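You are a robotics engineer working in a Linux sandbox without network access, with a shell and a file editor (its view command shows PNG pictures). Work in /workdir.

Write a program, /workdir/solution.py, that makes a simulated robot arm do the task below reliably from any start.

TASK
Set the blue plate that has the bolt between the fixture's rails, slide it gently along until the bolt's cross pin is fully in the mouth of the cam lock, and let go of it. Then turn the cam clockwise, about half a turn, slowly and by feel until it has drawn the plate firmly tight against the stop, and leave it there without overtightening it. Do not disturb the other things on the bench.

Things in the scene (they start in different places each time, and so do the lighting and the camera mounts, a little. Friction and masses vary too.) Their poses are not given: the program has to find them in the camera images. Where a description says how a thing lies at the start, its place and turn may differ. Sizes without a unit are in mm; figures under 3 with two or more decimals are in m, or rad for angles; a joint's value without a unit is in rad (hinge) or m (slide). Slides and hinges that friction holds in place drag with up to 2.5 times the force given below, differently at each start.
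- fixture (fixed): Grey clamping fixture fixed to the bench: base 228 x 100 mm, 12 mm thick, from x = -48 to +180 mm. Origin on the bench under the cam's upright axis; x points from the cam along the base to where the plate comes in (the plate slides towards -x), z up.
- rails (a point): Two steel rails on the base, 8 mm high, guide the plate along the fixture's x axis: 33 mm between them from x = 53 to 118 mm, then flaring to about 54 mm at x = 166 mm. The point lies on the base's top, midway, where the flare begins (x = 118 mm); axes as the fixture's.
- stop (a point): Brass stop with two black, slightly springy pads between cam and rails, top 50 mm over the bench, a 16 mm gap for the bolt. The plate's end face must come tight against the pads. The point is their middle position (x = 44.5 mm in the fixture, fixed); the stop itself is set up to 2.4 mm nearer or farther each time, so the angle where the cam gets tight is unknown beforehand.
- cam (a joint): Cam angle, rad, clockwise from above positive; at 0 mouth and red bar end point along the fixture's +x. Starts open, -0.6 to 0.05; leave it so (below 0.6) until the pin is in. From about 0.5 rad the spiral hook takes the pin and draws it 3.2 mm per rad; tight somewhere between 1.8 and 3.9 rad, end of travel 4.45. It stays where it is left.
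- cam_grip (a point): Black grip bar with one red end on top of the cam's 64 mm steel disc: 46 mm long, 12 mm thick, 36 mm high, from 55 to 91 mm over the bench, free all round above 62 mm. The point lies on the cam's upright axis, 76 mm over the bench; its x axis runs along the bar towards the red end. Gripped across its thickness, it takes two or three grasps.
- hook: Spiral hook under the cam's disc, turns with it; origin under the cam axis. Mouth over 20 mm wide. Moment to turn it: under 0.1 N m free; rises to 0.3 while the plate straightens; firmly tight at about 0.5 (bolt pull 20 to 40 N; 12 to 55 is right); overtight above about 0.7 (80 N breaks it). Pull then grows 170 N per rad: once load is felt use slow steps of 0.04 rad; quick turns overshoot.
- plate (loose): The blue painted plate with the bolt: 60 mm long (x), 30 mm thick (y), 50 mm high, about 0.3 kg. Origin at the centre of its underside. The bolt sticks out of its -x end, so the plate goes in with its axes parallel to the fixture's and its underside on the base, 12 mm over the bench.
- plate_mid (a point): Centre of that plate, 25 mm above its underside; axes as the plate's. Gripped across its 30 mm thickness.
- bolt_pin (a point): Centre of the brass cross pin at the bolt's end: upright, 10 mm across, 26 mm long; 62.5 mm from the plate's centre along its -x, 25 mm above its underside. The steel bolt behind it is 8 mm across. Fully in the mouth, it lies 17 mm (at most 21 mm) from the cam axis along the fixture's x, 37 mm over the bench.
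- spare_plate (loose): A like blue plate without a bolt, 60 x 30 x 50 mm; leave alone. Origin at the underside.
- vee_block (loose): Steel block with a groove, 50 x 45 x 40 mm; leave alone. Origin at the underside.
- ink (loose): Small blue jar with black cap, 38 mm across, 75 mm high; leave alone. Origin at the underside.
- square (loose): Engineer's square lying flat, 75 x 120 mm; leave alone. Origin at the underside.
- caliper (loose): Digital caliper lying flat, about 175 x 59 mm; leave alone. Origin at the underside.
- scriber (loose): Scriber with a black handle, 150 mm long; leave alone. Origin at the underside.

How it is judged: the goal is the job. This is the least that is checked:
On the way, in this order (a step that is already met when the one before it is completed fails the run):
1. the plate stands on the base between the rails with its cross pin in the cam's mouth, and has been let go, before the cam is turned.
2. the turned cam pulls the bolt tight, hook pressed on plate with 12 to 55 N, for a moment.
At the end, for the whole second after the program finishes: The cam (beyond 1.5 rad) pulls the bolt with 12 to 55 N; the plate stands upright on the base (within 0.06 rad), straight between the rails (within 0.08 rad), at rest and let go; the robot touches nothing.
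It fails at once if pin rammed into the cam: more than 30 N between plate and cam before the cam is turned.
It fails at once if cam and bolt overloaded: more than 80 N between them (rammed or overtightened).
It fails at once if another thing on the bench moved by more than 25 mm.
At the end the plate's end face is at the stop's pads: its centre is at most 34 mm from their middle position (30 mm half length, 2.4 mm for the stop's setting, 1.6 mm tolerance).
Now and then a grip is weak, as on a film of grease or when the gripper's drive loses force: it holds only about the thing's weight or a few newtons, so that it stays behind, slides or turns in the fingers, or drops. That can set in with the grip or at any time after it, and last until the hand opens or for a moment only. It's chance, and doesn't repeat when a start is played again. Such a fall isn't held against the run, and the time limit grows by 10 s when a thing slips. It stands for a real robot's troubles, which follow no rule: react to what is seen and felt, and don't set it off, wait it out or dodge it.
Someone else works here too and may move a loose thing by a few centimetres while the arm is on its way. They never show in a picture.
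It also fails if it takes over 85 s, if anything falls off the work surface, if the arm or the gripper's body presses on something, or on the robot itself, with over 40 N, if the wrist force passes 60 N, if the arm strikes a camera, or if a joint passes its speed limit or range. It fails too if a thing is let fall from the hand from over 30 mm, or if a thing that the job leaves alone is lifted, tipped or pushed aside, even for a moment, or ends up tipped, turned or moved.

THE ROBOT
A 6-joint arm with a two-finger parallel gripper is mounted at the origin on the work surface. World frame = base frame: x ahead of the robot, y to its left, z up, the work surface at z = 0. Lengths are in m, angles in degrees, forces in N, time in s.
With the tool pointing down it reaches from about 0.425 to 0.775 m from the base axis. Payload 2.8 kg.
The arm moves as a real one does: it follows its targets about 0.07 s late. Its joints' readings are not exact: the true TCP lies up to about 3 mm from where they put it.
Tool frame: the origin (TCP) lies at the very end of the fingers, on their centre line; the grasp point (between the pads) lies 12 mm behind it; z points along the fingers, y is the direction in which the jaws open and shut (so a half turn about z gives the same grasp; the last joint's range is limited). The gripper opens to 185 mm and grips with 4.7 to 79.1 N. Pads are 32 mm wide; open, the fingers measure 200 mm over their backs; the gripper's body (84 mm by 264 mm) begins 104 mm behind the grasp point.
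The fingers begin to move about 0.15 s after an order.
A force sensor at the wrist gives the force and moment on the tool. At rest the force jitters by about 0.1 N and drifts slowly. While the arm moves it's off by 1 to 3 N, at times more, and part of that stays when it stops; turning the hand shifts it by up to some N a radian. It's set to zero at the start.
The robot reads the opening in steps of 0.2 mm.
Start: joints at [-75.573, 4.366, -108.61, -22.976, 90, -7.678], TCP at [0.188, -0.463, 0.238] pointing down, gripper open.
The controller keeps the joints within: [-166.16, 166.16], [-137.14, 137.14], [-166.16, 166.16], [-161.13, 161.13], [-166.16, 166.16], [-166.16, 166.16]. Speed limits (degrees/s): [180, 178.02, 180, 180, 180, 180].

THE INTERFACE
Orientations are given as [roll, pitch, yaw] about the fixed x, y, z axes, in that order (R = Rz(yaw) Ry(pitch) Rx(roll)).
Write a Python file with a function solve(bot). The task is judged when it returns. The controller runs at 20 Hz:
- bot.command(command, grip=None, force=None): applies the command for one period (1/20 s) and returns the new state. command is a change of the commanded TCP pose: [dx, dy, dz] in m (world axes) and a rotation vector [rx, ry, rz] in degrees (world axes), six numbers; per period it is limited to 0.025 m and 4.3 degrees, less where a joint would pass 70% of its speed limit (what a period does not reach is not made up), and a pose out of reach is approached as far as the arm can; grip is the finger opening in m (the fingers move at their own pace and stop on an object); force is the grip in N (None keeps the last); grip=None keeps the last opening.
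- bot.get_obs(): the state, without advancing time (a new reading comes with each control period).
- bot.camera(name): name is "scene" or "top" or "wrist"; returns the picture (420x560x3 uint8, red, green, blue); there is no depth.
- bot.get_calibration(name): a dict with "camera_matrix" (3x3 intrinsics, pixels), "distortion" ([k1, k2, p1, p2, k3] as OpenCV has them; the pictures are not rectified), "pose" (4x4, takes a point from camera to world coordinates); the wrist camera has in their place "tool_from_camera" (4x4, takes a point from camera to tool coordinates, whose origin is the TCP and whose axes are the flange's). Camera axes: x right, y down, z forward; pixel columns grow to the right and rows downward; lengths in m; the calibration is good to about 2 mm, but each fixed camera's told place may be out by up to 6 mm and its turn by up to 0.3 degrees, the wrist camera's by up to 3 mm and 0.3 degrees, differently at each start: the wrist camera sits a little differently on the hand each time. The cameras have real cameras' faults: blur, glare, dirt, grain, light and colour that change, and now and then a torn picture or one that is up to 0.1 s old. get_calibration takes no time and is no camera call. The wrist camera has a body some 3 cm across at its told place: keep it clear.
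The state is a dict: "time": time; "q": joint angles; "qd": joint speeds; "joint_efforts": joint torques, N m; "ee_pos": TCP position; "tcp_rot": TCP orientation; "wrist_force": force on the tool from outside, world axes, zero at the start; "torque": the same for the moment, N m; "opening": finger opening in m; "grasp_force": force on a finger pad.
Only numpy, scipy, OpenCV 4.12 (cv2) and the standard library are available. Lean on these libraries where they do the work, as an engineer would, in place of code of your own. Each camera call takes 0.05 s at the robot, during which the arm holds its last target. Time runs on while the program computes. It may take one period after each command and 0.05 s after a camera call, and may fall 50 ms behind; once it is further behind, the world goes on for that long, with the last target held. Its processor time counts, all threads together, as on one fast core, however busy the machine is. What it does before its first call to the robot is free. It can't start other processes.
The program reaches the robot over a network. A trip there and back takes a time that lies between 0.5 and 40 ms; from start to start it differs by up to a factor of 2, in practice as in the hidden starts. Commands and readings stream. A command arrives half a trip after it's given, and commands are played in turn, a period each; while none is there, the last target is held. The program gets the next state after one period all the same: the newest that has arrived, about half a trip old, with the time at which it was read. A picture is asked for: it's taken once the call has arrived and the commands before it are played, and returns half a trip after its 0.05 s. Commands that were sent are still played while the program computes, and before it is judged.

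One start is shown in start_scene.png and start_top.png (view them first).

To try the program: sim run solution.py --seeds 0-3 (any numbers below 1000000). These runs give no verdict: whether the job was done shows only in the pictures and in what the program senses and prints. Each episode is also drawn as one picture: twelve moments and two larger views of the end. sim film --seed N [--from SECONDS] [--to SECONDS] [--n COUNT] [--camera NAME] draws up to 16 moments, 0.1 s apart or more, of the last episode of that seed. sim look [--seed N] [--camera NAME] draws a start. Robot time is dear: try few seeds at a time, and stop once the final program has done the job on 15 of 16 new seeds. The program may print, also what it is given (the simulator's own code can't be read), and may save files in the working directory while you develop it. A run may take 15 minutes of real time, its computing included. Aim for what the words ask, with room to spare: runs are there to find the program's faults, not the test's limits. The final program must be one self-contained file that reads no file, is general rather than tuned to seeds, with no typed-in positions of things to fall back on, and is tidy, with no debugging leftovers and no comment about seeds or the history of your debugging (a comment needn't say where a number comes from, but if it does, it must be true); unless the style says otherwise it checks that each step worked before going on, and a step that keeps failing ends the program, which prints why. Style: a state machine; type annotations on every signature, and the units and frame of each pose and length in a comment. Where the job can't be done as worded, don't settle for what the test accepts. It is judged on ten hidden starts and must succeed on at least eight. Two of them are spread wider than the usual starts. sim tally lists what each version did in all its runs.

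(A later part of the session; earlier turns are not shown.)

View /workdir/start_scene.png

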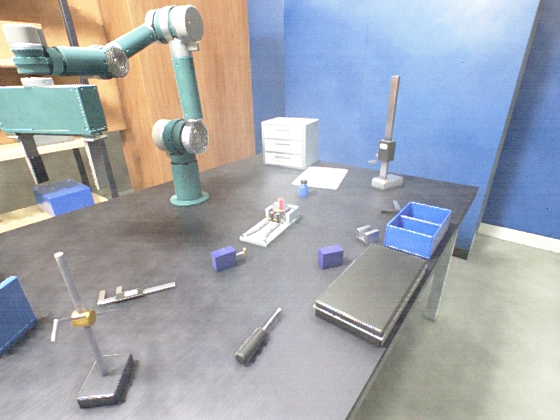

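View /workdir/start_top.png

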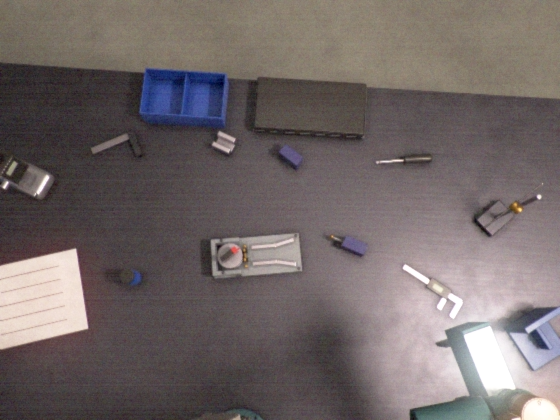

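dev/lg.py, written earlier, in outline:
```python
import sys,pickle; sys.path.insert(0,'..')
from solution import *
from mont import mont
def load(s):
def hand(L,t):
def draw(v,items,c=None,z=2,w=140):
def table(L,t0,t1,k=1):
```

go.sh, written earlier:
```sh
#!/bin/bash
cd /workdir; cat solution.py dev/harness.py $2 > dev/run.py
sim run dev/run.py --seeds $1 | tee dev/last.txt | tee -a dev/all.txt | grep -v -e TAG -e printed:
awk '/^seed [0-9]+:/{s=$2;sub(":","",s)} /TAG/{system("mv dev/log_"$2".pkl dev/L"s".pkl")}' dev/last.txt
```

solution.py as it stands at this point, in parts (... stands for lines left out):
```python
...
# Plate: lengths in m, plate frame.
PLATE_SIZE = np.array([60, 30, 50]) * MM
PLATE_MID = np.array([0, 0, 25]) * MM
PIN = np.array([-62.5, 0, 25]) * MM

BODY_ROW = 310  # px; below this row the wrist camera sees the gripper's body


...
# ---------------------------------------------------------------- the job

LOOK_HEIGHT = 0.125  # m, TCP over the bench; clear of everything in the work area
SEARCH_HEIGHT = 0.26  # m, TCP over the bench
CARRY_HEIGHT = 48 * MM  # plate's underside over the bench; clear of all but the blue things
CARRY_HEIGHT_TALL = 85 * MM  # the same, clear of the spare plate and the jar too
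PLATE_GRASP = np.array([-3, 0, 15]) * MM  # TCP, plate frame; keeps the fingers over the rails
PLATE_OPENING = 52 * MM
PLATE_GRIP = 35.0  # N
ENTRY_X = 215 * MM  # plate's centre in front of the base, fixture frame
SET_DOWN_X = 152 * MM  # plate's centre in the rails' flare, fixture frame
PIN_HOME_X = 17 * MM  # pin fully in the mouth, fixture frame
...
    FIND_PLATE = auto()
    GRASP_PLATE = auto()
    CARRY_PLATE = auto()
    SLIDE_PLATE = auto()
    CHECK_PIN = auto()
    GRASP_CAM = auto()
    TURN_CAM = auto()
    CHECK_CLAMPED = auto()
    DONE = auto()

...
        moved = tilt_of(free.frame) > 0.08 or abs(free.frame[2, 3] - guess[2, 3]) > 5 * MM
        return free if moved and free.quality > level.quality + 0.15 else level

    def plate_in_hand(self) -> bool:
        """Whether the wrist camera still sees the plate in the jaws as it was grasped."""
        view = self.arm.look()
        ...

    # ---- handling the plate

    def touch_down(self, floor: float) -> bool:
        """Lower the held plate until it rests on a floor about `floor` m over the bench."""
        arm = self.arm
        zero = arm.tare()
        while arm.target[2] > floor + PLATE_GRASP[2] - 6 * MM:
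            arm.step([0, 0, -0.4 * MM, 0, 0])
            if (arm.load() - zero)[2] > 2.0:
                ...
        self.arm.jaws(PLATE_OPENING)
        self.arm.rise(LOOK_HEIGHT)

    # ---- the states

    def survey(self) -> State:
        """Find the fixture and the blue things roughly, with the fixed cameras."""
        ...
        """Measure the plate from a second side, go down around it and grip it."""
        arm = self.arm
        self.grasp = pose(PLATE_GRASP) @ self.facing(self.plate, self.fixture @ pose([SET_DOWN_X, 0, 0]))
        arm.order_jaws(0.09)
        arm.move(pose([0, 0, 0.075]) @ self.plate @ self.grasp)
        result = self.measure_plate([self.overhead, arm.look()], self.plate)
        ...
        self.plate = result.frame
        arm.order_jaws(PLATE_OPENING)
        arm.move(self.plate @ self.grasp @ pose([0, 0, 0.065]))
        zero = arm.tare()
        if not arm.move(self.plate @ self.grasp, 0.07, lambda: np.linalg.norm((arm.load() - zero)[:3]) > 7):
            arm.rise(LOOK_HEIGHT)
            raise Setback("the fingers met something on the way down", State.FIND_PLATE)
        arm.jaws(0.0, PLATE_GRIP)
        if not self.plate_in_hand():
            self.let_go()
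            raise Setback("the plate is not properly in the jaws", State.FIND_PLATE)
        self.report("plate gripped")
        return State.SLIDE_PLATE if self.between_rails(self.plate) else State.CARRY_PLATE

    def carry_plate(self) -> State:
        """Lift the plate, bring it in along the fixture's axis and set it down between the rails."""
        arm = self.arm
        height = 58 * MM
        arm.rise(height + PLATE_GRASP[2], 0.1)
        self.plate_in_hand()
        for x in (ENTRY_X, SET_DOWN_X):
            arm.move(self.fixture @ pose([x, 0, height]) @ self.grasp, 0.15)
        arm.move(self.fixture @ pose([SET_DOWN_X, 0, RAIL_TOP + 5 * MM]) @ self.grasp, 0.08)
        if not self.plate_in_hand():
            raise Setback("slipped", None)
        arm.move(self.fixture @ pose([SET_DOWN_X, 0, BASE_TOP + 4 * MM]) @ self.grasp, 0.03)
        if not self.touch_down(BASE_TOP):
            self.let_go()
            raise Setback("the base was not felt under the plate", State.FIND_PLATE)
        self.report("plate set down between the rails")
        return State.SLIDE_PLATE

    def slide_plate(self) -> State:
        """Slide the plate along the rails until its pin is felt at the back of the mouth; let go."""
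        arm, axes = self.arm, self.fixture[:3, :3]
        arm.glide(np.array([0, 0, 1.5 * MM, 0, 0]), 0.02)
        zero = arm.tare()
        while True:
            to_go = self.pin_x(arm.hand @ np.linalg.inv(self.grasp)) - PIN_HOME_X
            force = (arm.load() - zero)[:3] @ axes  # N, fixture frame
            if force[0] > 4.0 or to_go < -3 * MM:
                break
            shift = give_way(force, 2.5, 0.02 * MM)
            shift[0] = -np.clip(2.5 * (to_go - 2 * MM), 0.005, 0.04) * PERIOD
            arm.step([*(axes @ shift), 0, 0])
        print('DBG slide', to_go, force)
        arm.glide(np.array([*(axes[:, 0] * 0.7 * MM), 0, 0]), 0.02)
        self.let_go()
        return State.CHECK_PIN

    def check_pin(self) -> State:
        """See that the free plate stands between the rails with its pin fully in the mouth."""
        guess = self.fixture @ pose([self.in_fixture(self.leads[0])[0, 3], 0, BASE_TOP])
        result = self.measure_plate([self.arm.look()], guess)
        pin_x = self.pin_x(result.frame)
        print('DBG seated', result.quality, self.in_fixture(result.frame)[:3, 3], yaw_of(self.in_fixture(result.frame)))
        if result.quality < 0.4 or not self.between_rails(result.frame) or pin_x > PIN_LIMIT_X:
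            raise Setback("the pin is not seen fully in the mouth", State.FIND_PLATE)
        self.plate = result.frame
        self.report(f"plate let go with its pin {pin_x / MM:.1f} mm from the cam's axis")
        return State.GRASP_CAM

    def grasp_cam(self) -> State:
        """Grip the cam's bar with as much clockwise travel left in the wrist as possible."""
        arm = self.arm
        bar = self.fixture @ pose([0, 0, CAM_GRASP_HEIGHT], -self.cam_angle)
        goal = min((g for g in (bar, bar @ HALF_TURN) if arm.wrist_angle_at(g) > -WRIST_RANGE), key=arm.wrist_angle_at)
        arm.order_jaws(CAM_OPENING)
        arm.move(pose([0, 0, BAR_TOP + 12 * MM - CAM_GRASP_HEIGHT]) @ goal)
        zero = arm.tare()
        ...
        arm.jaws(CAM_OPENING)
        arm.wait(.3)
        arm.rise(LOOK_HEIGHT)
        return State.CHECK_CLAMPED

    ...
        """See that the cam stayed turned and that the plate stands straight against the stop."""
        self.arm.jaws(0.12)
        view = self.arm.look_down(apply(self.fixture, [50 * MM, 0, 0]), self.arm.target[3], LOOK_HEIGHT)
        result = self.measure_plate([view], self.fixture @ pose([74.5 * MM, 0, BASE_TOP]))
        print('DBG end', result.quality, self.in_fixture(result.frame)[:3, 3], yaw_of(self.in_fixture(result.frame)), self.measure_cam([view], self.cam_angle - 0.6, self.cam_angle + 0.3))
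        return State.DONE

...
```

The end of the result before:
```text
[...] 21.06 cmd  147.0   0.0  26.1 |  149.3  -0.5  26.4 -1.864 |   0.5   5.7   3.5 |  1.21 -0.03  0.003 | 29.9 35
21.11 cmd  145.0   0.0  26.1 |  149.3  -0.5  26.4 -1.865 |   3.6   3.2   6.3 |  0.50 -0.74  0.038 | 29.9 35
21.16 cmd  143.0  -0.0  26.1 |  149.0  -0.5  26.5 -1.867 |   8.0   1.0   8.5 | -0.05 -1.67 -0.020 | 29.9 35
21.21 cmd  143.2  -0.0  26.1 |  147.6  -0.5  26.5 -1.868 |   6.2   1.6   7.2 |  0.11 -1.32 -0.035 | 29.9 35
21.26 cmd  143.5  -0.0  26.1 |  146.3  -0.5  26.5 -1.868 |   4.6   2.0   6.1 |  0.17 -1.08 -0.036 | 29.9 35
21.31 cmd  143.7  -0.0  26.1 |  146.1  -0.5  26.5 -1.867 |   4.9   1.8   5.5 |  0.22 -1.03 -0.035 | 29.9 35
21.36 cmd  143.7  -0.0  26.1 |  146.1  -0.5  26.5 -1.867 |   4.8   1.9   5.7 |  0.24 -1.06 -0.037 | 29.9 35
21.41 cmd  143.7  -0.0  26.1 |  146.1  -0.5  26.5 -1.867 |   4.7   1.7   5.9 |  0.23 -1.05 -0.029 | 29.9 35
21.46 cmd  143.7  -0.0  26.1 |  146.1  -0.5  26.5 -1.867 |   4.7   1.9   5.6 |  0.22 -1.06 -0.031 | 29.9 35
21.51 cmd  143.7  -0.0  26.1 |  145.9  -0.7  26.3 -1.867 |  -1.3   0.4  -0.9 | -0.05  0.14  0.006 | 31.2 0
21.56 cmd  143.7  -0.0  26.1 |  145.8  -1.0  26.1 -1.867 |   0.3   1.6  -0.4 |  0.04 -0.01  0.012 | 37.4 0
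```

```bash
cd /workdir; cat > dev/ed.py <<'E'
import re
class Ed:
    def __init__(s): s.t=open('/workdir/solution.py').read()
    def rep(s,a,b):
        assert s.t.count(a)==1,(s.t.count(a),a); s.t=s.t.replace(a,b)
    def meth(s,name,new):
        m=re.search(r'^    def %s\(.*?(?=^\n(?:    (?:def |@|# ----)|\n))'%name,s.t,re.S|re.M); assert m,name
        s.t=s.t[:m.start()]+new.lstrip('\n')+s.t[m.end():]
    def save(s): open('/workdir/solution.py','w').write(s.t)
E
cd dev; python3 - <<'E'
from ed import *
e=Ed()
e.meth('touch_down','''
    def touch_down(self, floor: float, speed: float) -> bool:
        """Lower the held plate at `speed` m/s until it rests on a floor about `floor` m over the bench."""
        arm = self.arm
        self.zero = arm.tare()
        while arm.target[2] > floor + PLATE_GRASP[2] - 6 * MM:
            arm.step([0, 0, -speed * PERIOD, 0, 0])
            if (arm.load() - self.zero)[2] > 1.8:
                arm.step([0, 0, 3 * speed * PERIOD, 0, 0])  # takes back the target's lead over the arm
                return True
        return False

    def relax(self) -> None:
        """Yield to the forces on the hand, so that nothing springs when the jaws open."""
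        for _ in range(10):
            self.arm.step([*give_way((self.arm.load() - self.zero)[:3], 2.0, 0.015 * MM), 0, 0])
''')
e.meth('carry_plate','''
    def carry_plate(self) -> State:
        """Lift the plate, bring it in along the fixture's axis and set it down between the rails."""
        arm = self.arm
        x, y, _ = self.in_fixture(self.plate)[:3, 3]
        stations = [SET_DOWN_X] if abs(y) < 15 * MM and x > 110 * MM else [ENTRY_X, SET_DOWN_X]
        path = np.linspace(self.plate[:3, 3], apply(self.fixture, [stations[0], 0, 0]), 20)
        crowded = any(np.linalg.norm((path - thing)[:, :2], axis=1).min() < 0.12 for thing in self.blue_things)
        height = CARRY_HEIGHT_TALL if crowded else CARRY_HEIGHT

        arm.rise(height + PLATE_GRASP[2], 0.1)
        if not self.plate_in_hand():
            raise self.put_down("the plate slipped as it was lifted")
        for x, z, speed in [(x, height, 0.14) for x in stations] + [(SET_DOWN_X, BASE_TOP + 3 * MM, 0.03)]:
            self.zero = arm.load(4)
            goal = self.fixture @ pose([x, 0, z]) @ self.grasp
            if not arm.move(goal, speed, self.load_changed):
                arm.recoil()
                if not self.plate_in_hand():
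                    raise self.put_down("the plate slipped on the way")
                self.zero = arm.load(4)
                if not arm.move(goal, speed / 2, self.load_changed):
                    arm.recoil()
                    raise self.put_down("the plate met something on the way")
        if not self.plate_in_hand():
            raise self.put_down("the plate has shifted in the jaws")
        if not self.touch_down(BASE_TOP, 0.004):
            raise self.put_down("the base was not felt under the plate")
        self.report("plate set down between the rails")
        return State.SLIDE_PLATE
''')
e.rep('''    # ---- the states
''','''    def load_changed(self) -> bool:
        """Whether the carried plate's weight has left the hand, or the plate has met something."""
        lighter = (self.arm.load(3) - self.zero)[2] > 0.7 * PLATE_WEIGHT
        return bool(lighter or np.linalg.norm((self.arm.load() - self.zero)[:3]) > 6.0)

    def put_down(self, reason: str) -> Setback:
        """Set down a plate that is badly held, if it is still held, so that it can be grasped anew."""
        if self.arm.opening > PLATE_SIZE[1] / 6:
            self.touch_down(self.floor(self.arm.target[:3]), 0.015)
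        self.let_go()
        return Setback(reason, State.FIND_PLATE)

    # ---- the states
''')
e.rep('''    def rise(''','''    def recoil(self) -> None:
        """After a move that ended early, pull the target back to where the hand is."""
        self.step([*np.clip(self.state["ee_pos"] - self.target[:3], -0.014, 0.014), 0, 0])

    def approach(self, goal: Array, speed: float) -> bool:
        """Move the empty hand to `goal` (m, world frame) at `speed` m/s; False if it met something."""
        zero = self.tare()
        if self.move(goal, speed, lambda: np.linalg.norm((self.load() - zero)[:3]) > 6.0):
            return True
        self.recoil()
        return False

    def rise(''')
e.rep('''        zero = arm.tare()
        if not arm.move(self.plate @ self.grasp, 0.07, lambda: np.linalg.norm((arm.load() - zero)[:3]) > 7):''','''        if not arm.approach(self.plate @ self.grasp, 0.06):''')
e.rep('''        zero = arm.tare()
        if not arm.move(goal, 0.05, lambda: np.linalg.norm((arm.load() - zero)[:3]) > 7):''','''        if not arm.approach(goal, 0.05):''')
e.rep('''        arm.jaws(0.0, PLATE_GRIP)
''','''        self.zero = arm.tare() - [0, 0, PLATE_WEIGHT, 0, 0, 0]
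        arm.jaws(0.0, PLATE_GRIP)
''')
e.rep('''PIN = np.array([-62.5, 0, 25]) * MM
''','''PIN = np.array([-62.5, 0, 25]) * MM
PLATE_WEIGHT = 3.0  # N
''')
e.meth('slide_plate','''
    def slide_plate(self) -> State:
        """Slide the plate lightly along the base until its pin is felt at the back of the mouth; let go."""
        arm, axes = self.arm, self.fixture[:3, :3]
        held = np.linalg.inv(self.grasp)  # the plate; m, hand frame
        level, speed = arm.hand[2, 3], 0.0
        for _ in range(round(10 / PERIOD)):
            to_go = self.pin_x(arm.hand @ held) - PIN_HOME_X
            push, side, support = (arm.load() - self.zero)[:3] @ axes  # N, fixture frame
            home = to_go < 3 * MM and push > 3.0 + 0.6 * max(support, 0.0)
            if home or push > JAM_FORCE or to_go < -3 * MM:
                break
            aim = self.in_fixture(pose(arm.target[:3], *arm.target[3:]) @ held)
            speed = min(speed + 0.004, np.clip(2.0 * (to_go - 3 * MM), 0.004, 0.035))
            sideways = give_way(side, 2.0, 0.02 * MM) - 0.04 * aim[1, 3]
            upward = give_way(support - PLATE_WEIGHT / 2, 0.0, 0.012 * MM) - 0.1 * max(arm.hand[2, 3] - level - 0.2 * MM, 0)
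            arm.step([*(axes @ [-speed * PERIOD, sideways, upward]), -0.08 * yaw_of(aim), 0])
        print('DBG slide', to_go, push, side, support)
        arm.step([*(axes[:, 0] * 3 * speed * PERIOD), 0, 0])  # takes back the target's lead over the arm
        self.relax()
        self.let_go()
        return State.CHECK_PIN
''')
e.meth('check_pin','''
    def check_pin(self) -> State:
        """See that the free plate stands between the rails with its pin fully in the mouth."""
        self.arm.order_jaws(LOOK_OPENING)
        view = self.arm.look_down(apply(self.fixture, [65 * MM, 0, 0]), self.arm.target[3], LOOK_HEIGHT)
        result = self.plate_on_base(view)
        if result.quality < 0.4 or not self.between_rails(result.frame):
            raise Setback("the plate is not seen between the rails", State.FIND_PLATE)
        self.plate, pin_x = result.frame, self.pin_x(result.frame)
        if pin_x > PIN_LIMIT_X:
            self.leads = [self.plate]
            raise Setback(f"the pin is still {pin_x / MM:.1f} mm from the cam's axis", State.FIND_PLATE)
        angle = self.measure_cam([view], -0.9, 0.7)
        print('DBG cam', angle)
        self.cam_angle = self.cam_angle if angle is None else angle
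        self.report(f"plate let go with its pin {pin_x / MM:.1f} mm from the cam's axis")
        return State.GRASP_CAM
''')
e.rep('''    def plate_in_hand(''','''    def plate_on_base(self, view: View) -> Fit:
        """Fit the plate, upright somewhere along the rails."""
        guesses = [self.fixture @ pose([x * MM, 0, BASE_TOP]) for x in range(70, 170, 2)]
        result = fit([view], plate_shape, search(view, plate_shape, guesses, 2 * MM, 2 * MM)[1], PLAY_LEVEL)
        print('DBG onbase', result.quality, self.in_fixture(result.frame)[:3, 3], yaw_of(self.in_fixture(result.frame)))
        return result

    def plate_in_hand(''')
e.rep("arm.order_jaws(0.09)","arm.order_jaws(LOOK_OPENING)")
e.rep("SEARCH_HEIGHT = 0.26","LOOK_OPENING = 0.11  # m; keeps the fingers out of the picture's middle\nSEARCH_HEIGHT = 0.26")
e.rep("ENTRY_X = 215","JAM_FORCE = 12.0  # N; the plate is never pushed harder\nENTRY_X = 215")
e.rep("""        result = self.measure_plate([view], self.fixture @ pose([74.5 * MM, 0, BASE_TOP]))
        print('DBG end', result.quality, self.in_fixture(result.frame)[:3, 3], yaw_of(self.in_fixture(result.frame)), self""","""        result = self.plate_on_base(view)
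        print('DBG end', self""")
e.save()
E
./go.sh 0-1; python3 -c "
from lg import *
L=load(1); print(L['states']); S=dict((n,t) for t,n in L['states']); table(L,S['SLIDE_PLATE']-.5,S['CHECK_PIN']-.5,2);print(); table(L,S['TURN_CAM']-1.6,S['CHECK_CLAMPED'],3)"
```

```text
seed 0: ran (50.36 s, 1.37 s of it while the program computed)
  peaks (forces smoothed over 0.04 s; joint_speed as a share of its limit): {'wrist_N': 24.06, 'joint_speed': 0.46}
    DBG survey 0.7287426590919495 [0.184, 0.015, 0.008, 0.008, 0.005, 0.004, 0.003, 0.003, 0.003, 0.002]
    DBG fixture 0.7709481716156006 [0.4598 0.0751] -1.8644705954519154 [-1.23   -2.2057  1.7967]
      7.9 s  fixture measured, cam open at -0.24 rad
    DBG sight [(0.81, 0.27)]
    DBG plate 0.794064462184906 [ 0.5328 -0.1879  0.    ] -2.0071204826186326 0.0
    DBG inhand 0.9265626072883606 [-0.3744  0.1827 -0.0026] 0.014343683337702175 4.4707119752631405e-17 34.9864000082016
     14.9 s  plate gripped
    DBG inhand 0.7627049684524536 [-0.3577 -0.4025 -0.0036] 0.017040583146327632 -3.7748628724135147e-17 34.98762130737305
    DBG inhand 0.8206772208213806 [-2.0465 -0.9545 -0.0165] 0.036384318608305766 2.248054933740413e-17 34.98699188232422
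     21.8 s  plate set down between the rails
    DBG slide -0.00022310967484068245 3.4459056148323937 -1.0617064131432217 -1.635956043657998
    DBG onbase 0.8846153616905212 [0.0789 0.0002 0.012 ] 0.007755640017903525
    DBG cam -0.2547544074861556
     28.6 s  plate let go with its pin 16.4 mm from the cam's axis
     34.8 s  cam gripped
     44.3 s  cam at 2.13 rad, 0.51 N m
    DBG onbase 0.9615384340286255 [ 0.0764 -0.0006  0.012 ] 0.037336084034027196
    DBG end 2.063663512584193
     48.8 s  done
seed 1: ran (57.98 s, 1.52 s of it while the program computed)
  peaks (forces smoothed over 0.04 s; joint_speed as a share of its limit): {'wrist_N': 21.53, 'joint_speed': 0.47}
    DBG survey 0.7820005714893341 [0.146, 0.02, 0.018, 0.017, 0.012, 0.009, 0.006, 0.005, 0.003, 0.002]
    DBG fixture 0.9929460883140564 [0.6136 0.0704] -1.3060998328530562 [ 1.5516 -2.2434  0.2524]
      8.3 s  fixture measured, cam open at -0.25 rad
    DBG sight [(1.0, 0.4), (0.98, 0.01), (0.34, 0.07), (0.29, 0.02)]
    DBG plate 0.8765922784805298 [ 0.6329 -0.2314  0.    ] -1.2814890096556681 0.0
    DBG inhand 0.820820152759552 [-0.9953 -0.1699 -0.0004] 0.005692998439504423 -1.06729646887506e-17 34.98835265636444
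     15.2 s  plate gripped
    DBG inhand 0.896267294883728 [-0.6584 -0.0614 -0.0002] 0.00441841291188002 1.8913409062099614e-17 34.98743712902069
    DBG inhand 0.6802407503128052 [ 0.428  -0.5417 -0.0003] 0.004992814260592712 -6.550466175215508e-17 34.98835802078247
     23.2 s  plate set down between the rails
    DBG slide -0.0004990842803544032 3.6863705447232187 0.38623156189031044 1.1237594461106466
    DBG onbase 1.0 [0.0792 0.0005 0.012 ] -0.006795558049480154
    DBG cam -0.23982920872863994
     30.3 s  plate let go with its pin 16.7 mm from the cam's axis
     36.5 s  cam gripped
     52.1 s  cam at 3.71 rad, 0.51 N m
    DBG onbase 0.9230769276618958 [ 0.071  -0.0013  0.012 ] 0.024195339866279666
    DBG end 3.602339158631888
     56.4 s  done
seed 0 drawn, picture: /workdir/pics/film_12_0.png
seed 1 drawn, picture: /workdir/pics/film_12_1.png
2 run
[(0.0, 'SURVEY'), (1.25, 'MEASURE_FIXTURE'), (8.7833, 'FIND_PLATE'), (10.65, 'GRASP_PLATE'), (15.4417, 'CARRY_PLATE'), (23.2333, 'SLIDE_PLATE'), (29.2333, 'CHECK_PIN'), (30.5667, 'GRASP_CAM'), (36.4667, 'TURN_CAM'), (54.6167, 'CHECK_CLAMPED')]
22.73 cmd  149.0   0.0  27.4 |  149.8   0.5  29.4 -1.306 |   0.1  -0.1  -3.0 | -0.00 -0.00 -0.001 | 29.9 35
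22.83 cmd  149.0   0.0  27.0 |  149.7   0.4  28.7 -1.306 |   0.0   0.2  -2.6 | -0.01 -0.01  0.003 | 29.9 35
22.93 cmd  149.0   0.0  26.6 |  149.6   0.1  27.9 -1.306 |  -0.2   0.2  -2.8 |  0.00 -0.01 -0.003 | 29.9 35
23.03 cmd  149.0   0.0  26.2 |  149.5  -0.0  27.3 -1.306 |  -0.2  -0.1  -2.9 | -0.01 -0.02  0.008 | 29.9 35
23.13 cmd  149.0   0.0  25.8 |  149.5  -0.0  26.9 -1.306 |  -0.2  -0.1  -2.8 |  0.00 -0.00  0.003 | 29.9 35
23.23 cmd  149.0   0.0  26.2 |  149.6   0.2  26.8 -1.306 |  -0.8  -1.2   0.8 | -0.39  0.27  0.028 | 29.9 35
23.33 cmd  148.4   0.0  26.3 |  149.6   0.1  26.8 -1.306 |  -0.9  -1.4   0.7 | -0.38  0.25  0.022 | 29.9 35
23.43 cmd  147.0   0.0  26.3 |  149.6   0.1  26.7 -1.306 |   0.5   1.5   2.0 |  0.35 -0.09 -0.022 | 29.9 35
23.53 cmd  144.8   0.0  26.4 |  149.6   0.1  26.7 -1.308 |   2.2   1.9   7.3 |  0.42 -0.37  0.009 | 29.9 35
23.63 cmd  141.8   0.0  26.6 |  148.5  -0.3  26.8 -1.310 |   4.6   0.5   6.0 |  0.13 -0.98  0.002 | 29.9 35
23.73 cmd  138.3   0.0  26.8 |  145.7  -0.7  26.7 -1.311 |   4.3  -0.1   5.5 |  0.02 -0.93  0.015 | 29.9 35
23.83 cmd  134.8   0.0  27.0 |  142.1  -0.8  26.7 -1.311 |   4.4   0.2   5.3 |  0.00 -0.89  0.010 | 29.9 35
23.93 cmd  131.3   0.0  27.1 |  138.4  -0.9  26.7 -1.311 |   4.1   0.2   4.6 |  0.02 -0.87 -0.000 | 29.9 35
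24.03 cmd  127.8   0.0  27.2 |  134.0  -1.1  26.7 -1.310 |   3.2   0.3   3.2 |  0.05 -0.68  0.001 | 29.9 35
24.13 cmd  124.3   0.0  27.3 |  128.9  -1.1  26.7 -1.308 |   1.8  -0.4   1.7 |  0.03 -0.48 -0.016 | 29.9 35
24.23 cmd  120.8   0.0  27.4 |  124.2  -1.0  26.8 -1.307 |   1.1  -0.2  -0.4 |  0.04 -0.28 -0.018 | 29.9 35
24.33 cmd  117.3   0.0  27.4 |  119.9  -1.0  26.8 -1.306 |   0.9  -0.0  -2.2 |  0.03 -0.10  0.002 | 29.9 35
24.43 cmd  113.8   0.0  27.4 |  116.1  -0.9  26.9 -1.305 |   0.1  -0.3  -3.1 | -0.00  0.00 -0.001 | 29.9 35
24.53 cmd  110.3   0.0  27.3 |  112.8  -0.5  27.3 -1.305 |  -0.0   0.1  -3.2 |  0.01 -0.00 -0.009 | 29.9 35
24.63 cmd  106.8   0.0  27.2 |  109.6  -0.3  27.7 -1.306 |   0.0  -0.0  -3.2 |  0.01 -0.01 -0.009 | 29.9 35
24.73 cmd  103.3   0.0  27.0 |  106.2  -0.1  27.7 -1.306 |  -0.0   0.3  -3.0 |  0.01 -0.02 -0.008 | 29.9 35
24.83 cmd   99.8   0.0  26.9 |  102.9  -0.1  27.6 -1.306 |  -0.0  -0.1  -3.1 |  0.00 -0.00 -0.010 | 29.9 35
24.93 cmd   96.3   0.0  26.7 |   99.4  -0.1  27.5 -1.306 |  -0.0   0.2  -3.1 |  0.02  0.00  0.006 | 29.9 35
25.03 cmd   92.8   0.0  26.5 |   95.9  -0.1  27.4 -1.306 |   0.2   0.2  -3.1 |  0.00 -0.01 -0.006 | 29.9 35
25.13 cmd   89.7   0.0  26.4 |   92.5  -0.0  27.3 -1.306 |  -0.3   0.3  -2.8 |  0.01 -0.01  0.001 | 29.9 35
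25.23 cmd   87.3   0.0  26.3 |   89.5  -0.0  27.2 -1.306 |  -0.1  -0.1  -2.8 |  0.01  0.01  0.006 | 29.9 35
25.33 cmd   85.4   0.0  26.3 |   87.2  -0.0  27.1 -1.306 |  -0.1   0.1  -3.0 |  0.00  0.01  0.008 | 29.9 35
25.43 cmd   83.9   0.0  26.2 |   85.5  -0.0  27.1 -1.306 |   0.1  -0.0  -2.7 |  0.01 -0.00 -0.003 | 29.9 35
25.53 cmd   82.8   0.0  26.2 |   84.1  -0.0  27.0 -1.306 |   0.2   0.2  -3.3 | -0.00 -0.01  0.006 | 29.9 35
25.63 cmd   82.0   0.0  26.1 |   83.1  -0.0  26.9 -1.306 |   0.2  -0.1  -2.9 |  0.01 -0.01 -0.008 | 29.9 35
25.73 cmd   81.3   0.0  26.1 |   82.3  -0.0  26.9 -1.306 |   0.2   0.3  -3.0 |  0.02 -0.00 -0.002 | 29.9 35
25.83 cmd   80.7   0.0  26.0 |   81.7  -0.0  26.9 -1.306 |   0.1   0.1  -2.8 |  0.00  0.00  0.001 | 29.9 35
25.93 cmd   80.3   0.0  26.0 |   81.2  -0.0  26.8 -1.306 |  -0.2   0.1  -2.8 |  0.01 -0.01  0.001 | 29.9 35
26.03 cmd   79.9   0.0  26.0 |   80.7  -0.0  26.8 -1.306 |   0.2   0.0  -2.8 |  0.01 -0.00  0.008 | 29.9 35
26.13 cmd   79.5   0.0  25.9 |   80.4   0.0  26.8 -1.306 |   0.2  -0.2  -3.0 |  0.01 -0.02 -0.006 | 29.9 35
26.23 cmd   79.1   0.0  25.9 |   80.0   0.0  26.8 -1.306 |   0.4   0.1  -2.8 | -0.00 -0.03 -0.012 | 29.9 35
26.33 cmd   78.7   0.0  25.9 |   79.6   0.1  26.8 -1.306 |   0.4   0.2  -2.5 |  0.00 -0.06  0.005 | 29.9 35
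26.43 cmd   78.3   0.0  25.8 |   79.2   0.1  26.8 -1.306 |   0.7  -0.1  -2.5 | -0.00 -0.08 -0.006 | 29.9 35
26.53 cmd   77.9   0.0  25.8 |   78.8   0.1  26.8 -1.306 |   0.8  -0.3  -2.2 |  0.01 -0.09  0.012 | 29.9 35
26.63 cmd   77.5   0.0  25.8 |   78.4   0.1  26.8 -1.306 |   0.7  -0.1  -1.8 |  0.00 -0.13 -0.003 | 29.9 35
26.73 cmd   77.1   0.0  25.8 |   78.1   0.1  26.8 -1.306 |   0.9  -0.2  -1.4 | -0.00 -0.14  0.004 | 29.9 35
26.83 cmd   76.7   0.0  25.8 |   77.7   0.1  26.8 -1.306 |   0.9  -0.1  -1.2 | -0.00 -0.18 -0.008 | 29.9 35
26.93 cmd   76.3   0.0  25.8 |   77.3   0.1  26.8 -1.306 |   1.1  -0.1  -1.0 |  0.00 -0.18  0.019 | 29.9 35
27.03 cmd   75.9   0.0  25.8 |   76.9   0.1  26.8 -1.306 |   0.9  -0.0  -0.9 | -0.00 -0.21  0.004 | 29.9 35
27.13 cmd   75.5   0.0  25.8 |   76.5   0.1  26.8 -1.306 |   1.4   0.1  -0.8 | -0.01 -0.23 -0.006 | 29.9 35
27.23 cmd   75.1   0.0  25.8 |   76.1   0.1  26.8 -1.306 |   2.1   0.2  -1.0 |  0.03 -0.41 -0.005 | 29.9 35
27.33 cmd   75.5   0.0  25.9 |   76.0   0.0  26.8 -1.307 |   3.8   0.6  -1.9 |  0.18 -0.84 -0.026 | 29.9 35
27.43 cmd   75.6  -0.0  25.9 |   76.0   0.0  26.8 -1.307 |   3.8   0.7  -1.9 |  0.19 -0.84 -0.026 | 29.9 35
27.53 cmd   75.6  -0.0  25.9 |   76.0   0.0  26.8 -1.307 |   3.6   0.7  -1.9 |  0.19 -0.84 -0.039 | 29.9 35
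27.63 cmd   75.7  -0.0  25.9 |   76.0   0.0  26.8 -1.307 |   3.7   0.7  -1.8 |  0.19 -0.84 -0.021 | 29.9 35
27.73 cmd   75.7  -0.0  25.9 |   76.0   0.0  26.8 -1.307 |   3.8   0.6  -2.0 |  0.19 -0.83 -0.034 | 29.9 35
27.83 cmd   75.8  -0.1  25.9 |   76.0   0.0  26.8 -1.307 |   3.8   0.8  -1.9 |  0.20 -0.84 -0.025 | 29.9 35
27.93 cmd   75.8  -0.1  25.9 |   76.0   0.0  26.8 -1.307 |   3.7   0.8  -1.9 |  0.20 -0.83 -0.016 | 29.9 35
28.03 cmd   75.8  -0.1  25.9 |   75.8   0.1  26.8 -1.307 |  -1.2   0.7   0.1 |  0.05  0.16  0.012 | 32.0 0
28.13 cmd   75.8  -0.1  25.9 |   75.9   0.1  26.8 -1.306 |   0.1   0.2  -0.0 |  0.01  0.02  0.002 | 46.6 0
28.23 cmd   75.8  -0.1  25.9 |   75.9   0.1  26.8 -1.306 |   0.4   0.1  -0.1 | -0.01 -0.01  0.013 | 51.4 0
28.33 cmd   75.8  -0.1  25.9 |   75.9   0.1  26.8 -1.306 |   0.6   0.2  -0.2 |  0.00 -0.01 -0.012 | 52.0 0
28.43 cmd   75.8  -0.1  25.9 |   75.9   0.1  26.8 -1.306 |   0.3  -0.1  -0.2 |  0.01  0.00 -0.002 | 52.0 0
28.53 cmd   75.8  -0.1  27.8 |   75.9   0.1  26.8 -1.306 |   0.3   0.1  -0.2 |  0.01  0.01  0.006 | 52.0 0
28.63 cmd   75.8  -0.1  37.7 |   75.5  -0.9  28.5 -1.306 |   0.4   0.1  -1.1 |  0.05 -0.01  0.002 | 52.0 0
28.73 cmd   75.8  -0.1  55.6 |   74.5  -3.5  37.5 -1.306 |  -0.2  -0.8  -1.6 | -0.02  0.02  0.003 | 52.0 0

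34.87 cmd    0.0   0.0  67.0 |    0.4  -0.5  66.9 2.075 |  -3.1  -1.2  -0.4 | -0.01  0.05  0.013 | 34.0 0
35.02 cmd    0.0   0.0  67.0 |    0.4  -0.3  67.0 2.075 |  -3.0  -1.0   0.3 |  0.01  0.06  0.019 | 34.0 0
35.17 cmd    0.0   0.0  67.0 |    0.4  -0.3  67.0 2.075 |  -3.2  -1.2   0.3 |  0.00  0.04  0.025 | 34.0 0
35.32 cmd    0.0   0.0  67.0 |    0.4  -0.3  67.0 2.075 |  -3.1  -1.3   0.1 | -0.00  0.05  0.029 | 34.0 0
35.47 cmd    0.0   0.0  67.0 |    0.4  -0.3  67.0 2.075 |  -3.2  -1.4   0.3 | -0.01  0.04  0.039 | 16.6 0
35.62 cmd    0.0   0.0  67.0 |    0.3  -0.1  67.1 2.075 |  -1.9   8.2  -9.1 |  2.35 -0.28  0.031 | 12.0 10
35.77 cmd    0.1   0.3  66.7 |    0.3  -0.1  67.1 2.075 |  -1.7   8.7  -9.5 |  2.49 -0.27  0.022 | 12.0 15
35.92 cmd    0.2   0.9  66.1 |    0.3  -0.1  67.1 2.075 |  -1.7   9.4 -10.3 |  2.73 -0.28  0.031 | 12.0 32
36.07 cmd    0.3   1.3  65.8 |    0.3  -0.0  67.0 2.075 |  -4.0  -0.4   2.4 |  0.30  0.30  0.037 | 11.8 48
36.22 cmd    0.3   1.2  66.0 |    0.3   0.0  67.0 2.075 |  -5.6  -7.4   8.1 | -1.41  0.69  0.037 | 11.8 65
36.37 cmd    0.2   1.1  66.1 |    0.3   0.0  67.0 2.075 |  -5.4  -7.4   8.0 | -1.34  0.69  0.029 | 11.8 70
36.52 cmd    0.2   1.0  66.2 |    0.3   0.0  67.0 2.075 |  -5.5  -7.1   7.8 | -1.35  0.69  0.042 | 11.8 70
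36.67 cmd    0.2   0.8  66.5 |    0.3  -0.0  67.0 2.006 |  -5.4  -9.6  10.1 | -1.92  0.71  0.181 | 11.8 70
36.82 cmd    0.1   0.5  66.8 |    0.4  -0.0  67.0 1.917 |  -5.8 -13.3  11.5 | -2.75  0.80  0.201 | 11.8 70
36.97 cmd   -0.0   0.0  67.3 |    0.4  -0.1  67.0 1.827 |  -6.6 -16.6  15.0 | -3.61  0.89  0.200 | 11.8 70
37.12 cmd   -0.2  -0.6  67.8 |    0.4  -0.1  67.0 1.737 |  -5.0 -12.4   3.4 | -2.63  0.62  0.193 | 11.8 70
37.27 cmd   -0.3  -0.9  67.9 |    0.3  -0.3  67.0 1.647 |  -2.7  -1.8  -2.3 |  0.08 -0.01  0.198 | 11.8 70
37.42 cmd   -0.3  -0.9  67.9 |    0.3  -0.3  67.0 1.557 |  -3.1  -2.8  -0.7 | -0.34  0.07  0.198 | 11.8 70
37.57 cmd   -0.3  -0.9  67.9 |    0.3  -0.3  67.0 1.467 |  -3.0  -4.0  -0.5 | -0.53  0.12  0.204 | 11.8 70
37.72 cmd   -0.3  -0.9  67.9 |    0.3  -0.4  67.0 1.377 |  -3.4  -4.5  -0.2 | -0.70  0.18  0.205 | 11.8 70
37.87 cmd   -0.3  -0.9  67.9 |    0.3  -0.4  67.0 1.287 |  -3.1  -5.7   0.6 | -0.85  0.28  0.195 | 11.8 70
38.02 cmd   -0.3  -0.9  67.9 |    0.2  -0.5  67.0 1.197 |  -3.7  -5.9   0.9 | -0.90  0.37  0.194 | 11.8 70
38.17 cmd   -0.3  -0.9  67.9 |    0.2  -0.5  67.0 1.107 |  -4.0  -5.1   0.6 | -0.74  0.43  0.197 | 11.8 70
38.32 cmd   -0.3  -1.0  67.9 |    0.2  -0.6  67.0 1.017 |  -4.3  -5.7   0.8 | -0.68  0.54  0.203 | 11.8 70
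38.47 cmd   -0.3  -1.0  67.9 |    0.2  -0.6  67.0 0.927 |  -5.4  -5.6   1.1 | -0.72  0.67  0.204 | 11.8 70
38.62 cmd   -0.3  -1.0  67.9 |    0.1  -0.6  67.0 0.837 |  -5.5  -4.6   0.6 | -0.57  0.78  0.193 | 11.8 70
38.77 cmd   -0.3  -1.0  67.9 |    0.1  -0.6  67.0 0.747 |  -5.7  -5.3   1.5 | -0.64  0.81  0.210 | 11.8 70
38.92 cmd   -0.3  -1.1  67.9 |    0.1  -0.7  67.0 0.657 |  -5.7  -5.1   0.6 | -0.50  0.78  0.187 | 11.8 70
39.07 cmd   -0.3  -1.1  67.9 |    0.0  -0.7  67.0 0.603 |  -6.2  -4.6   0.4 | -0.38  0.85  0.164 | 11.8 70
39.22 cmd   -0.3  -1.1  67.9 |    0.0  -0.7  67.0 0.558 |  -6.0  -4.7   0.6 | -0.35  0.77  0.165 | 11.8 70
39.37 cmd   -0.4  -1.1  67.9 |   -0.0  -0.7  67.0 0.513 |  -6.2  -4.4   0.5 | -0.33  0.85  0.164 | 11.8 70
39.52 cmd   -0.4  -1.1  67.9 |   -0.0  -0.7  67.0 0.468 |  -5.8  -4.5   0.6 | -0.34  0.78  0.168 | 11.8 70
39.67 cmd   -0.4  -1.1  67.9 |   -0.1  -0.7  67.0 0.423 |  -6.5  -4.3   0.5 | -0.31  0.88  0.189 | 11.8 70
39.82 cmd   -0.4  -1.1  67.9 |   -0.1  -0.7  67.0 0.378 |  -6.5  -4.9   0.7 | -0.36  0.83  0.186 | 11.8 70
39.97 cmd   -0.4  -1.1  67.9 |   -0.1  -0.7  67.0 0.333 |  -6.5  -4.2   0.3 | -0.25  0.91  0.189 | 11.8 70
40.12 cmd   -0.4  -1.1  67.9 |   -0.1  -0.7  67.0 0.288 |  -6.9  -4.6   0.6 | -0.30  0.85  0.182 | 11.8 70
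40.27 cmd   -0.4  -1.1  67.9 |   -0.2  -0.7  67.0 0.243 |  -7.0  -3.8   0.3 | -0.27  0.93  0.190 | 11.8 70
40.42 cmd   -0.4  -1.1  67.9 |   -0.2  -0.7  67.0 0.198 |  -6.9  -4.0   0.7 | -0.28  0.91  0.182 | 11.8 70
40.57 cmd   -0.4  -1.1  67.9 |   -0.2  -0.7  67.0 0.153 |  -7.3  -4.4   0.8 | -0.37  1.04  0.181 | 11.8 70
40.72 cmd   -0.4  -1.1  67.9 |   -0.2  -0.7  67.0 0.108 |  -7.2  -4.1   0.5 | -0.36  0.97  0.192 | 11.8 70
40.87 cmd   -0.4  -1.1  67.9 |   -0.3  -0.7  67.0 0.063 |  -7.7  -4.2   1.1 | -0.34  1.08  0.184 | 11.8 70
41.02 cmd   -0.4  -1.1  67.9 |   -0.3  -0.7  67.0 0.018 |  -8.0  -4.6   1.7 | -0.47  1.08  0.171 | 11.8 70
41.17 cmd   -0.4  -1.2  67.9 |   -0.3  -0.7  67.0 -0.027 |  -7.4  -4.3   1.6 | -0.49  1.06  0.176 | 11.8 70
41.32 cmd   -0.4  -1.2  67.9 |   -0.3  -0.7  67.0 -0.072 |  -8.3  -4.4   1.6 | -0.44  1.13  0.187 | 11.8 70
41.47 cmd   -0.4  -1.2  67.9 |   -0.3  -0.7  67.0 -0.117 |  -8.0  -4.9   2.2 | -0.45  1.09  0.163 | 11.8 70
41.62 cmd   -0.4  -1.2  67.9 |   -0.4  -0.7  67.0 -0.162 |  -8.6  -4.2   0.9 | -0.36  1.19  0.183 | 11.8 70
41.77 cmd   -0.4  -1.3  67.9 |   -0.4  -0.7  67.0 -0.207 |  -8.2  -4.0   1.6 | -0.42  1.16  0.179 | 11.8 70
41.92 cmd   -0.4  -1.3  67.9 |   -0.4  -0.7  67.0 -0.252 |  -8.5  -3.9   1.5 | -0.37  1.12  0.176 | 11.8 70
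42.07 cmd   -0.5  -1.3  67.9 |   -0.4  -0.7  67.0 -0.297 |  -8.5  -3.6   1.2 | -0.33  1.22  0.165 | 11.8 70
42.22 cmd   -0.5  -1.2  67.9 |   -0.5  -0.7  67.0 -0.342 |  -8.5  -3.2   0.9 | -0.22  1.16  0.163 | 11.8 70
42.37 cmd   -0.6  -1.2  67.9 |   -0.5  -0.7  67.0 -0.387 |  -8.8  -2.2   0.4 | -0.04  1.24  0.165 | 11.8 70
42.52 cmd   -0.6  -1.2  67.9 |   -0.5  -0.7  67.0 -0.432 |  -8.4  -1.4  -0.3 |  0.11  1.16  0.158 | 11.8 70
42.67 cmd   -0.7  -1.2  67.9 |   -0.5  -0.6  67.0 -0.477 |  -8.4  -1.1  -0.6 |  0.27  1.06  0.158 | 11.8 70
42.82 cmd   -0.8  -1.2  67.9 |   -0.5  -0.6  67.0 -0.522 |  -8.5  -0.0  -1.3 |  0.51  1.13  0.161 | 11.8 70
42.97 cmd   -0.8  -1.2  67.9 |   -0.6  -0.6  67.0 -0.568 |  -7.8   0.6  -1.9 |  0.58  1.06  0.148 | 11.8 70
43.12 cmd   -0.9  -1.1  67.9 |   -0.6  -0.6  67.0 -0.613 |  -8.6   1.2  -2.5 |  0.84  1.11  0.137 | 11.8 70
43.27 cmd   -1.0  -1.1  67.9 |   -0.6  -0.6  67.0 -0.658 |  -8.1   2.1  -2.5 |  0.91  1.09  0.158 | 11.8 70
43.42 cmd   -1.1  -1.1  67.9 |   -0.6  -0.6  67.0 -0.703 |  -7.5   3.0  -3.3 |  1.16  0.98  0.161 | 11.8 70
43.57 cmd   -1.2  -1.1  67.9 |   -0.7  -0.6  67.0 -0.748 |  -7.8   4.2  -4.3 |  1.49  1.00  0.144 | 11.8 70
43.72 cmd   -1.3  -1.0  67.8 |   -0.7  -0.6  67.0 -0.793 |  -7.2   5.6  -4.9 |  1.77  0.87  0.138 | 11.8 70
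43.87 cmd   -1.4  -0.9  67.7 |   -0.7  -0.6  67.0 -0.839 |  -7.3   6.9  -5.9 |  2.12  0.90  0.151 | 11.8 70
44.02 cmd   -1.5  -0.7  67.6 |   -0.7  -0.5  67.1 -0.884 |  -7.0   8.2  -6.8 |  2.42  0.75  0.137 | 11.8 70
44.17 cmd   -1.5  -0.4  67.4 |   -0.7  -0.5  67.1 -0.929 |  -7.0   9.8  -7.9 |  2.80  0.74  0.141 | 11.8 70
44.32 cmd   -1.6  -0.0  67.2 |   -0.7  -0.5  67.0 -0.974 |  -6.4  11.1  -9.3 |  3.11  0.59  0.140 | 11.8 70
44.47 cmd   -1.6   0.4  66.8 |   -0.7  -0.5  67.1 -1.019 |  -6.5  12.9 -10.0 |  3.50  0.60  0.124 | 11.8 70
44.62 cmd   -1.6   0.9  66.5 |   -0.7  -0.4  67.0 -1.065 |  -7.3   6.9  -3.3 |  1.98  0.87  0.136 | 11.8 70
44.77 cmd   -1.7   1.1  66.4 |   -0.8  -0.4  67.0 -1.110 |  -7.2  -0.8   1.8 |  0.15  0.91  0.134 | 11.8 70
44.92 cmd   -1.7   1.1  66.4 |   -0.8  -0.3  67.0 -1.155 |  -7.0   0.9   0.8 |  0.57  0.87  0.134 | 11.8 70
45.07 cmd   -1.7   1.1  66.4 |   -0.8  -0.3  67.0 -1.200 |  -7.0   2.6  -0.3 |  1.01  0.83  0.148 | 11.8 70
45.22 cmd   -1.8   1.1  66.4 |   -0.8  -0.3  67.0 -1.245 |  -6.7   4.3  -1.6 |  1.44  0.80  0.125 | 11.8 70
45.37 cmd   -1.8   1.1  66.4 |   -0.8  -0.3  67.0 -1.290 |  -7.5   2.2   1.0 |  0.81  0.98  0.142 | 11.8 70
45.52 cmd   -1.9   1.1  66.4 |   -0.8  -0.2  67.0 -1.335 |  -7.0   3.7  -1.0 |  1.33  0.88  0.162 | 11.8 70
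45.67 cmd   -1.9   1.2  66.4 |   -0.8  -0.2  67.0 -1.380 |  -5.0   3.6  -3.4 |  1.30  0.48  0.200 | 11.8 70
45.82 cmd   -1.9   1.2  66.4 |   -0.8  -0.2  67.0 -1.425 |  -5.0   3.9  -0.5 |  1.29  0.48  0.217 | 11.8 70
45.97 cmd   -1.9   1.2  66.4 |   -0.8  -0.2  67.0 -1.469 |  -5.1   3.8  -2.8 |  1.28  0.47  0.245 | 11.8 70
46.12 cmd   -1.9   1.2  66.4 |   -0.8  -0.1  67.0 -1.486 |  -5.0   4.7  -3.7 |  1.47  0.44  0.222 | 11.8 70
46.27 cmd   -1.9   1.2  66.4 |   -0.7  -0.1  67.0 -1.517 |  -5.6   1.0  -0.2 |  0.62  0.63  0.244 | 11.8 70
46.42 cmd   -1.9   1.2  66.4 |   -0.7  -0.1  67.0 -1.528 |  -5.9   0.6   0.1 |  0.52  0.61  0.259 | 11.8 70
46.57 cmd   -1.9   1.2  66.4 |   -0.7  -0.1  67.0 -1.537 |  -5.2   1.2  -0.4 |  0.67  0.58  0.271 | 11.8 70
46.72 cmd   -1.9   1.2  66.4 |   -0.7  -0.1  67.0 -1.546 |  -5.1   1.6  -0.7 |  0.77  0.55  0.264 | 11.8 70
46.87 cmd   -1.9   1.2  66.4 |   -0.7  -0.1  67.0 -1.555 |  -5.1   2.4  -1.0 |  0.92  0.52  0.277 | 11.8 70
47.02 cmd   -1.9   1.2  66.4 |   -0.7  -0.1  67.0 -1.564 |  -5.2   2.6  -1.3 |  1.02  0.49  0.277 | 11.8 70
47.17 cmd   -1.9   1.2  66.4 |   -0.7  -0.1  67.0 -1.573 |  -5.1   3.1  -1.7 |  1.08  0.48  0.272 | 11.8 70
47.32 cmd   -1.9   1.2  66.4 |   -0.7  -0.1  67.0 -1.582 |  -4.8   3.4  -1.9 |  1.19  0.44  0.285 | 11.8 70
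47.47 cmd   -1.9   1.2  66.4 |   -0.7  -0.1  67.0 -1.591 |  -4.6   3.8  -2.3 |  1.33  0.41  0.308 | 11.8 70
47.62 cmd   -1.9   1.3  66.4 |   -0.7  -0.1  67.0 -1.600 |  -4.3   4.5  -2.6 |  1.44  0.37  0.304 | 11.8 70
47.77 cmd   -1.9   1.3  66.4 |   -0.7  -0.0  67.0 -1.609 |  -5.6   0.4   0.4 |  0.43  0.60  0.315 | 11.8 70
47.92 cmd   -1.9   1.3  66.4 |   -0.7  -0.0  67.0 -1.618 |  -5.6  -0.7   1.2 |  0.18  0.64  0.311 | 11.8 70
48.07 cmd   -1.9   1.3  66.4 |   -0.7  -0.0  67.0 -1.627 |  -5.2  -0.1   1.0 |  0.30  0.62  0.318 | 11.8 70
48.22 cmd   -1.9   1.3  66.4 |   -0.7  -0.0  67.0 -1.636 |  -5.2   0.6   0.6 |  0.38  0.59  0.340 | 11.8 70
48.37 cmd   -1.9   1.3  66.4 |   -0.7  -0.0  67.0 -1.645 |  -5.3   0.9   0.1 |  0.53  0.53  0.328 | 11.8 70
48.52 cmd   -1.9   1.3  66.4 |   -0.7  -0.0  67.0 -1.654 |  -5.1   1.3  -0.0 |  0.63  0.51  0.350 | 11.8 70
48.67 cmd   -1.9   1.3  66.4 |   -0.7  -0.0  67.0 -1.663 |  -4.8   1.3  -0.7 |  0.74  0.48  0.346 | 11.8 70
48.82 cmd   -1.9   1.3  66.4 |   -0.7  -0.0  67.0 -1.671 |  -4.6   2.2  -1.1 |  0.91  0.41  0.372 | 11.8 70
48.97 cmd   -1.9   1.3  66.4 |   -0.7  -0.0  67.0 -1.680 |  -4.3   2.4  -1.2 |  0.98  0.39  0.365 | 11.8 70
49.12 cmd   -1.9   1.3  66.4 |   -0.7  -0.0  67.0 -1.689 |  -4.1   3.1  -1.6 |  1.09  0.36  0.375 | 11.8 70
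49.27 cmd   -1.9   1.3  66.4 |   -0.7   0.0  67.0 -1.698 |  -4.1   3.5  -1.9 |  1.22  0.32  0.378 | 11.8 70
49.42 cmd   -1.9   1.4  66.4 |   -0.7   0.0  67.0 -1.707 |  -3.7   4.0  -2.6 |  1.33  0.29  0.378 | 11.8 70
49.57 cmd   -1.9   1.4  66.4 |   -0.7   0.0  67.0 -1.717 |  -5.0  -1.0   1.0 |  0.12  0.57  0.386 | 11.8 70
49.72 cmd   -1.9   1.4  66.4 |   -0.7   0.0  67.0 -1.726 |  -4.7  -1.1   0.6 |  0.11  0.54  0.389 | 11.8 70
49.87 cmd   -1.9   1.4  66.4 |   -0.7   0.1  67.0 -1.735 |  -5.1  -2.6   1.0 | -0.27  0.61  0.400 | 11.8 70
50.02 cmd   -1.9   1.3  66.4 |   -0.7   0.1  67.0 -1.744 |  -4.3  -7.3   5.0 | -1.38  0.41  0.437 | 11.8 70
50.17 cmd   -1.9   1.2  66.5 |   -0.7   0.1  67.0 -1.753 |  -4.7  -6.9   4.9 | -1.27  0.55  0.403 | 11.8 70
50.32 cmd   -2.0   1.1  66.5 |   -0.7   0.1  67.0 -1.762 |  -4.6  -6.3   4.3 | -1.14  0.49  0.428 | 11.8 70
50.47 cmd   -2.0   1.0  66.5 |   -0.7   0.1  67.0 -1.771 |  -4.4  -6.0   4.4 | -1.04  0.46  0.417 | 11.8 70
50.62 cmd   -2.0   1.0  66.5 |   -0.7   0.1  67.0 -1.780 |  -3.9  -5.3   3.9 | -0.91  0.40  0.434 | 11.8 70
50.77 cmd   -2.0   0.9  66.5 |   -0.7   0.1  67.0 -1.789 |  -3.7  -4.8   3.3 | -0.77  0.35  0.472 | 11.8 70
50.92 cmd   -2.0   0.9  66.5 |   -0.7   0.1  67.0 -1.798 |  -3.9  -4.4   3.3 | -0.75  0.35  0.424 | 11.8 70
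51.07 cmd   -2.0   0.9  66.5 |   -0.6   0.1  67.0 -1.807 |  -3.8  -3.7   2.6 | -0.55  0.27  0.468 | 11.8 70
51.22 cmd   -2.0   0.9  66.5 |   -0.6   0.1  67.0 -1.817 |  -2.0  -0.4  -0.5 |  0.35  0.06  0.459 | 11.8 70
51.37 cmd   -2.0   0.9  66.5 |   -0.6   0.2  67.0 -1.827 |  -1.5  -8.1   2.0 | -1.46  0.16  0.470 | 11.8 70
51.52 cmd   -2.0   0.8  66.5 |   -0.6   0.2  67.0 -1.835 |  -0.7  -7.7   1.7 | -1.30  0.04  0.506 | 11.8 70
51.67 cmd   -2.1   0.7  66.5 |   -0.6   0.2  67.0 -1.845 |  -1.1  -8.0   1.7 | -1.34  0.08  0.445 | 11.8 70
51.82 cmd   -2.1   0.6  66.5 |   -0.6   0.2  67.0 -1.853 |  -0.6  -7.0   1.3 | -1.18  0.00  0.477 | 11.8 70
51.97 cmd   -2.1   0.6  66.5 |   -0.6   0.2  67.0 -1.862 |  -0.5  -6.5   0.9 | -0.98 -0.05  0.504 | 11.8 70
52.12 cmd   -2.1   0.6  66.5 |   -0.6   0.2  67.0 -1.871 |   0.0  -6.0   0.3 | -0.87 -0.12  0.534 | 11.8 70
52.27 cmd   -2.1   0.6  66.5 |   -0.6   0.2  67.0 -1.876 |   1.0  -5.5  -0.1 | -0.76 -0.34  0.524 | 11.8 70
52.42 cmd   -2.1   0.6  66.5 |   -0.6   0.2  67.0 -1.876 |   2.9  -4.5  -1.0 | -0.49 -0.76  0.518 | 11.8 70
52.57 cmd   -2.1   0.6  66.5 |   -0.6   0.2  67.0 -1.877 |   4.3  -4.4  -1.4 | -0.47 -1.08  0.528 | 11.8 70
52.72 cmd   -2.1   0.6  66.5 |   -0.7   0.2  67.0 -1.877 |   4.3  -4.2  -1.4 | -0.45 -1.09  0.523 | 11.8 70
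52.87 cmd   -2.1   0.6  66.5 |   -0.7   0.2  67.0 -1.877 |   4.4  -4.3  -1.4 | -0.44 -1.08  0.532 | 11.8 70
53.02 cmd   -2.1   0.6  66.5 |   -0.7   0.2  67.0 -1.877 |   4.4  -4.3  -1.4 | -0.45 -1.10  0.516 | 11.8 70
53.17 cmd   -2.1   0.6  66.5 |   -0.7   0.2  67.0 -1.877 |   4.6  -4.3  -1.5 | -0.44 -1.09  0.516 | 11.8 70
53.32 cmd   -2.1   0.6  66.5 |   -0.9   0.3  67.1 -1.878 |  -0.7  -1.1   1.0 |  0.02  0.10 -0.013 | 13.8 0
53.47 cmd   -2.1   0.6  66.5 |   -1.6   0.7  67.4 -1.877 |  -0.0  -1.3   0.3 | -0.01  0.00 -0.007 | 32.2 0
53.62 cmd   -2.1   0.6  66.5 |   -1.7   0.8  67.4 -1.877 |   0.2  -1.2   0.2 | -0.01 -0.00 -0.023 | 33.8 0
53.77 cmd   -2.1   0.6  66.5 |   -1.9   0.8  67.4 -1.877 |  -0.0  -1.4   0.3 | -0.02  0.00 -0.012 | 34.0 0
53.92 cmd   -2.1   0.6  66.5 |   -1.9   0.8  67.4 -1.877 |   0.2  -1.3   0.2 | -0.01  0.00 -0.013 | 34.0 0
54.07 cmd   -2.1   0.6  66.9 |   -2.0   0.8  67.4 -1.877 |   0.0  -1.3   0.1 | -0.02  0.01 -0.013 | 34.0 0
54.22 cmd   -2.1   0.6  78.2 |   -2.2  -0.3  67.9 -1.877 |  -0.4  -1.0  -1.2 |  0.00  0.01 -0.012 | 34.0 0
54.37 cmd   -2.1   0.6 105.1 |   -2.5  -1.0  86.7 -1.877 |   0.2  -1.1  -1.2 | -0.02  0.01 -0.006 | 34.0 0
54.52 cmd   -2.1   0.6 123.1 |   -1.8   1.5 116.4 -1.877 |   0.1  -1.2   1.7 | -0.01  0.00 -0.023 | 34.0 0
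```

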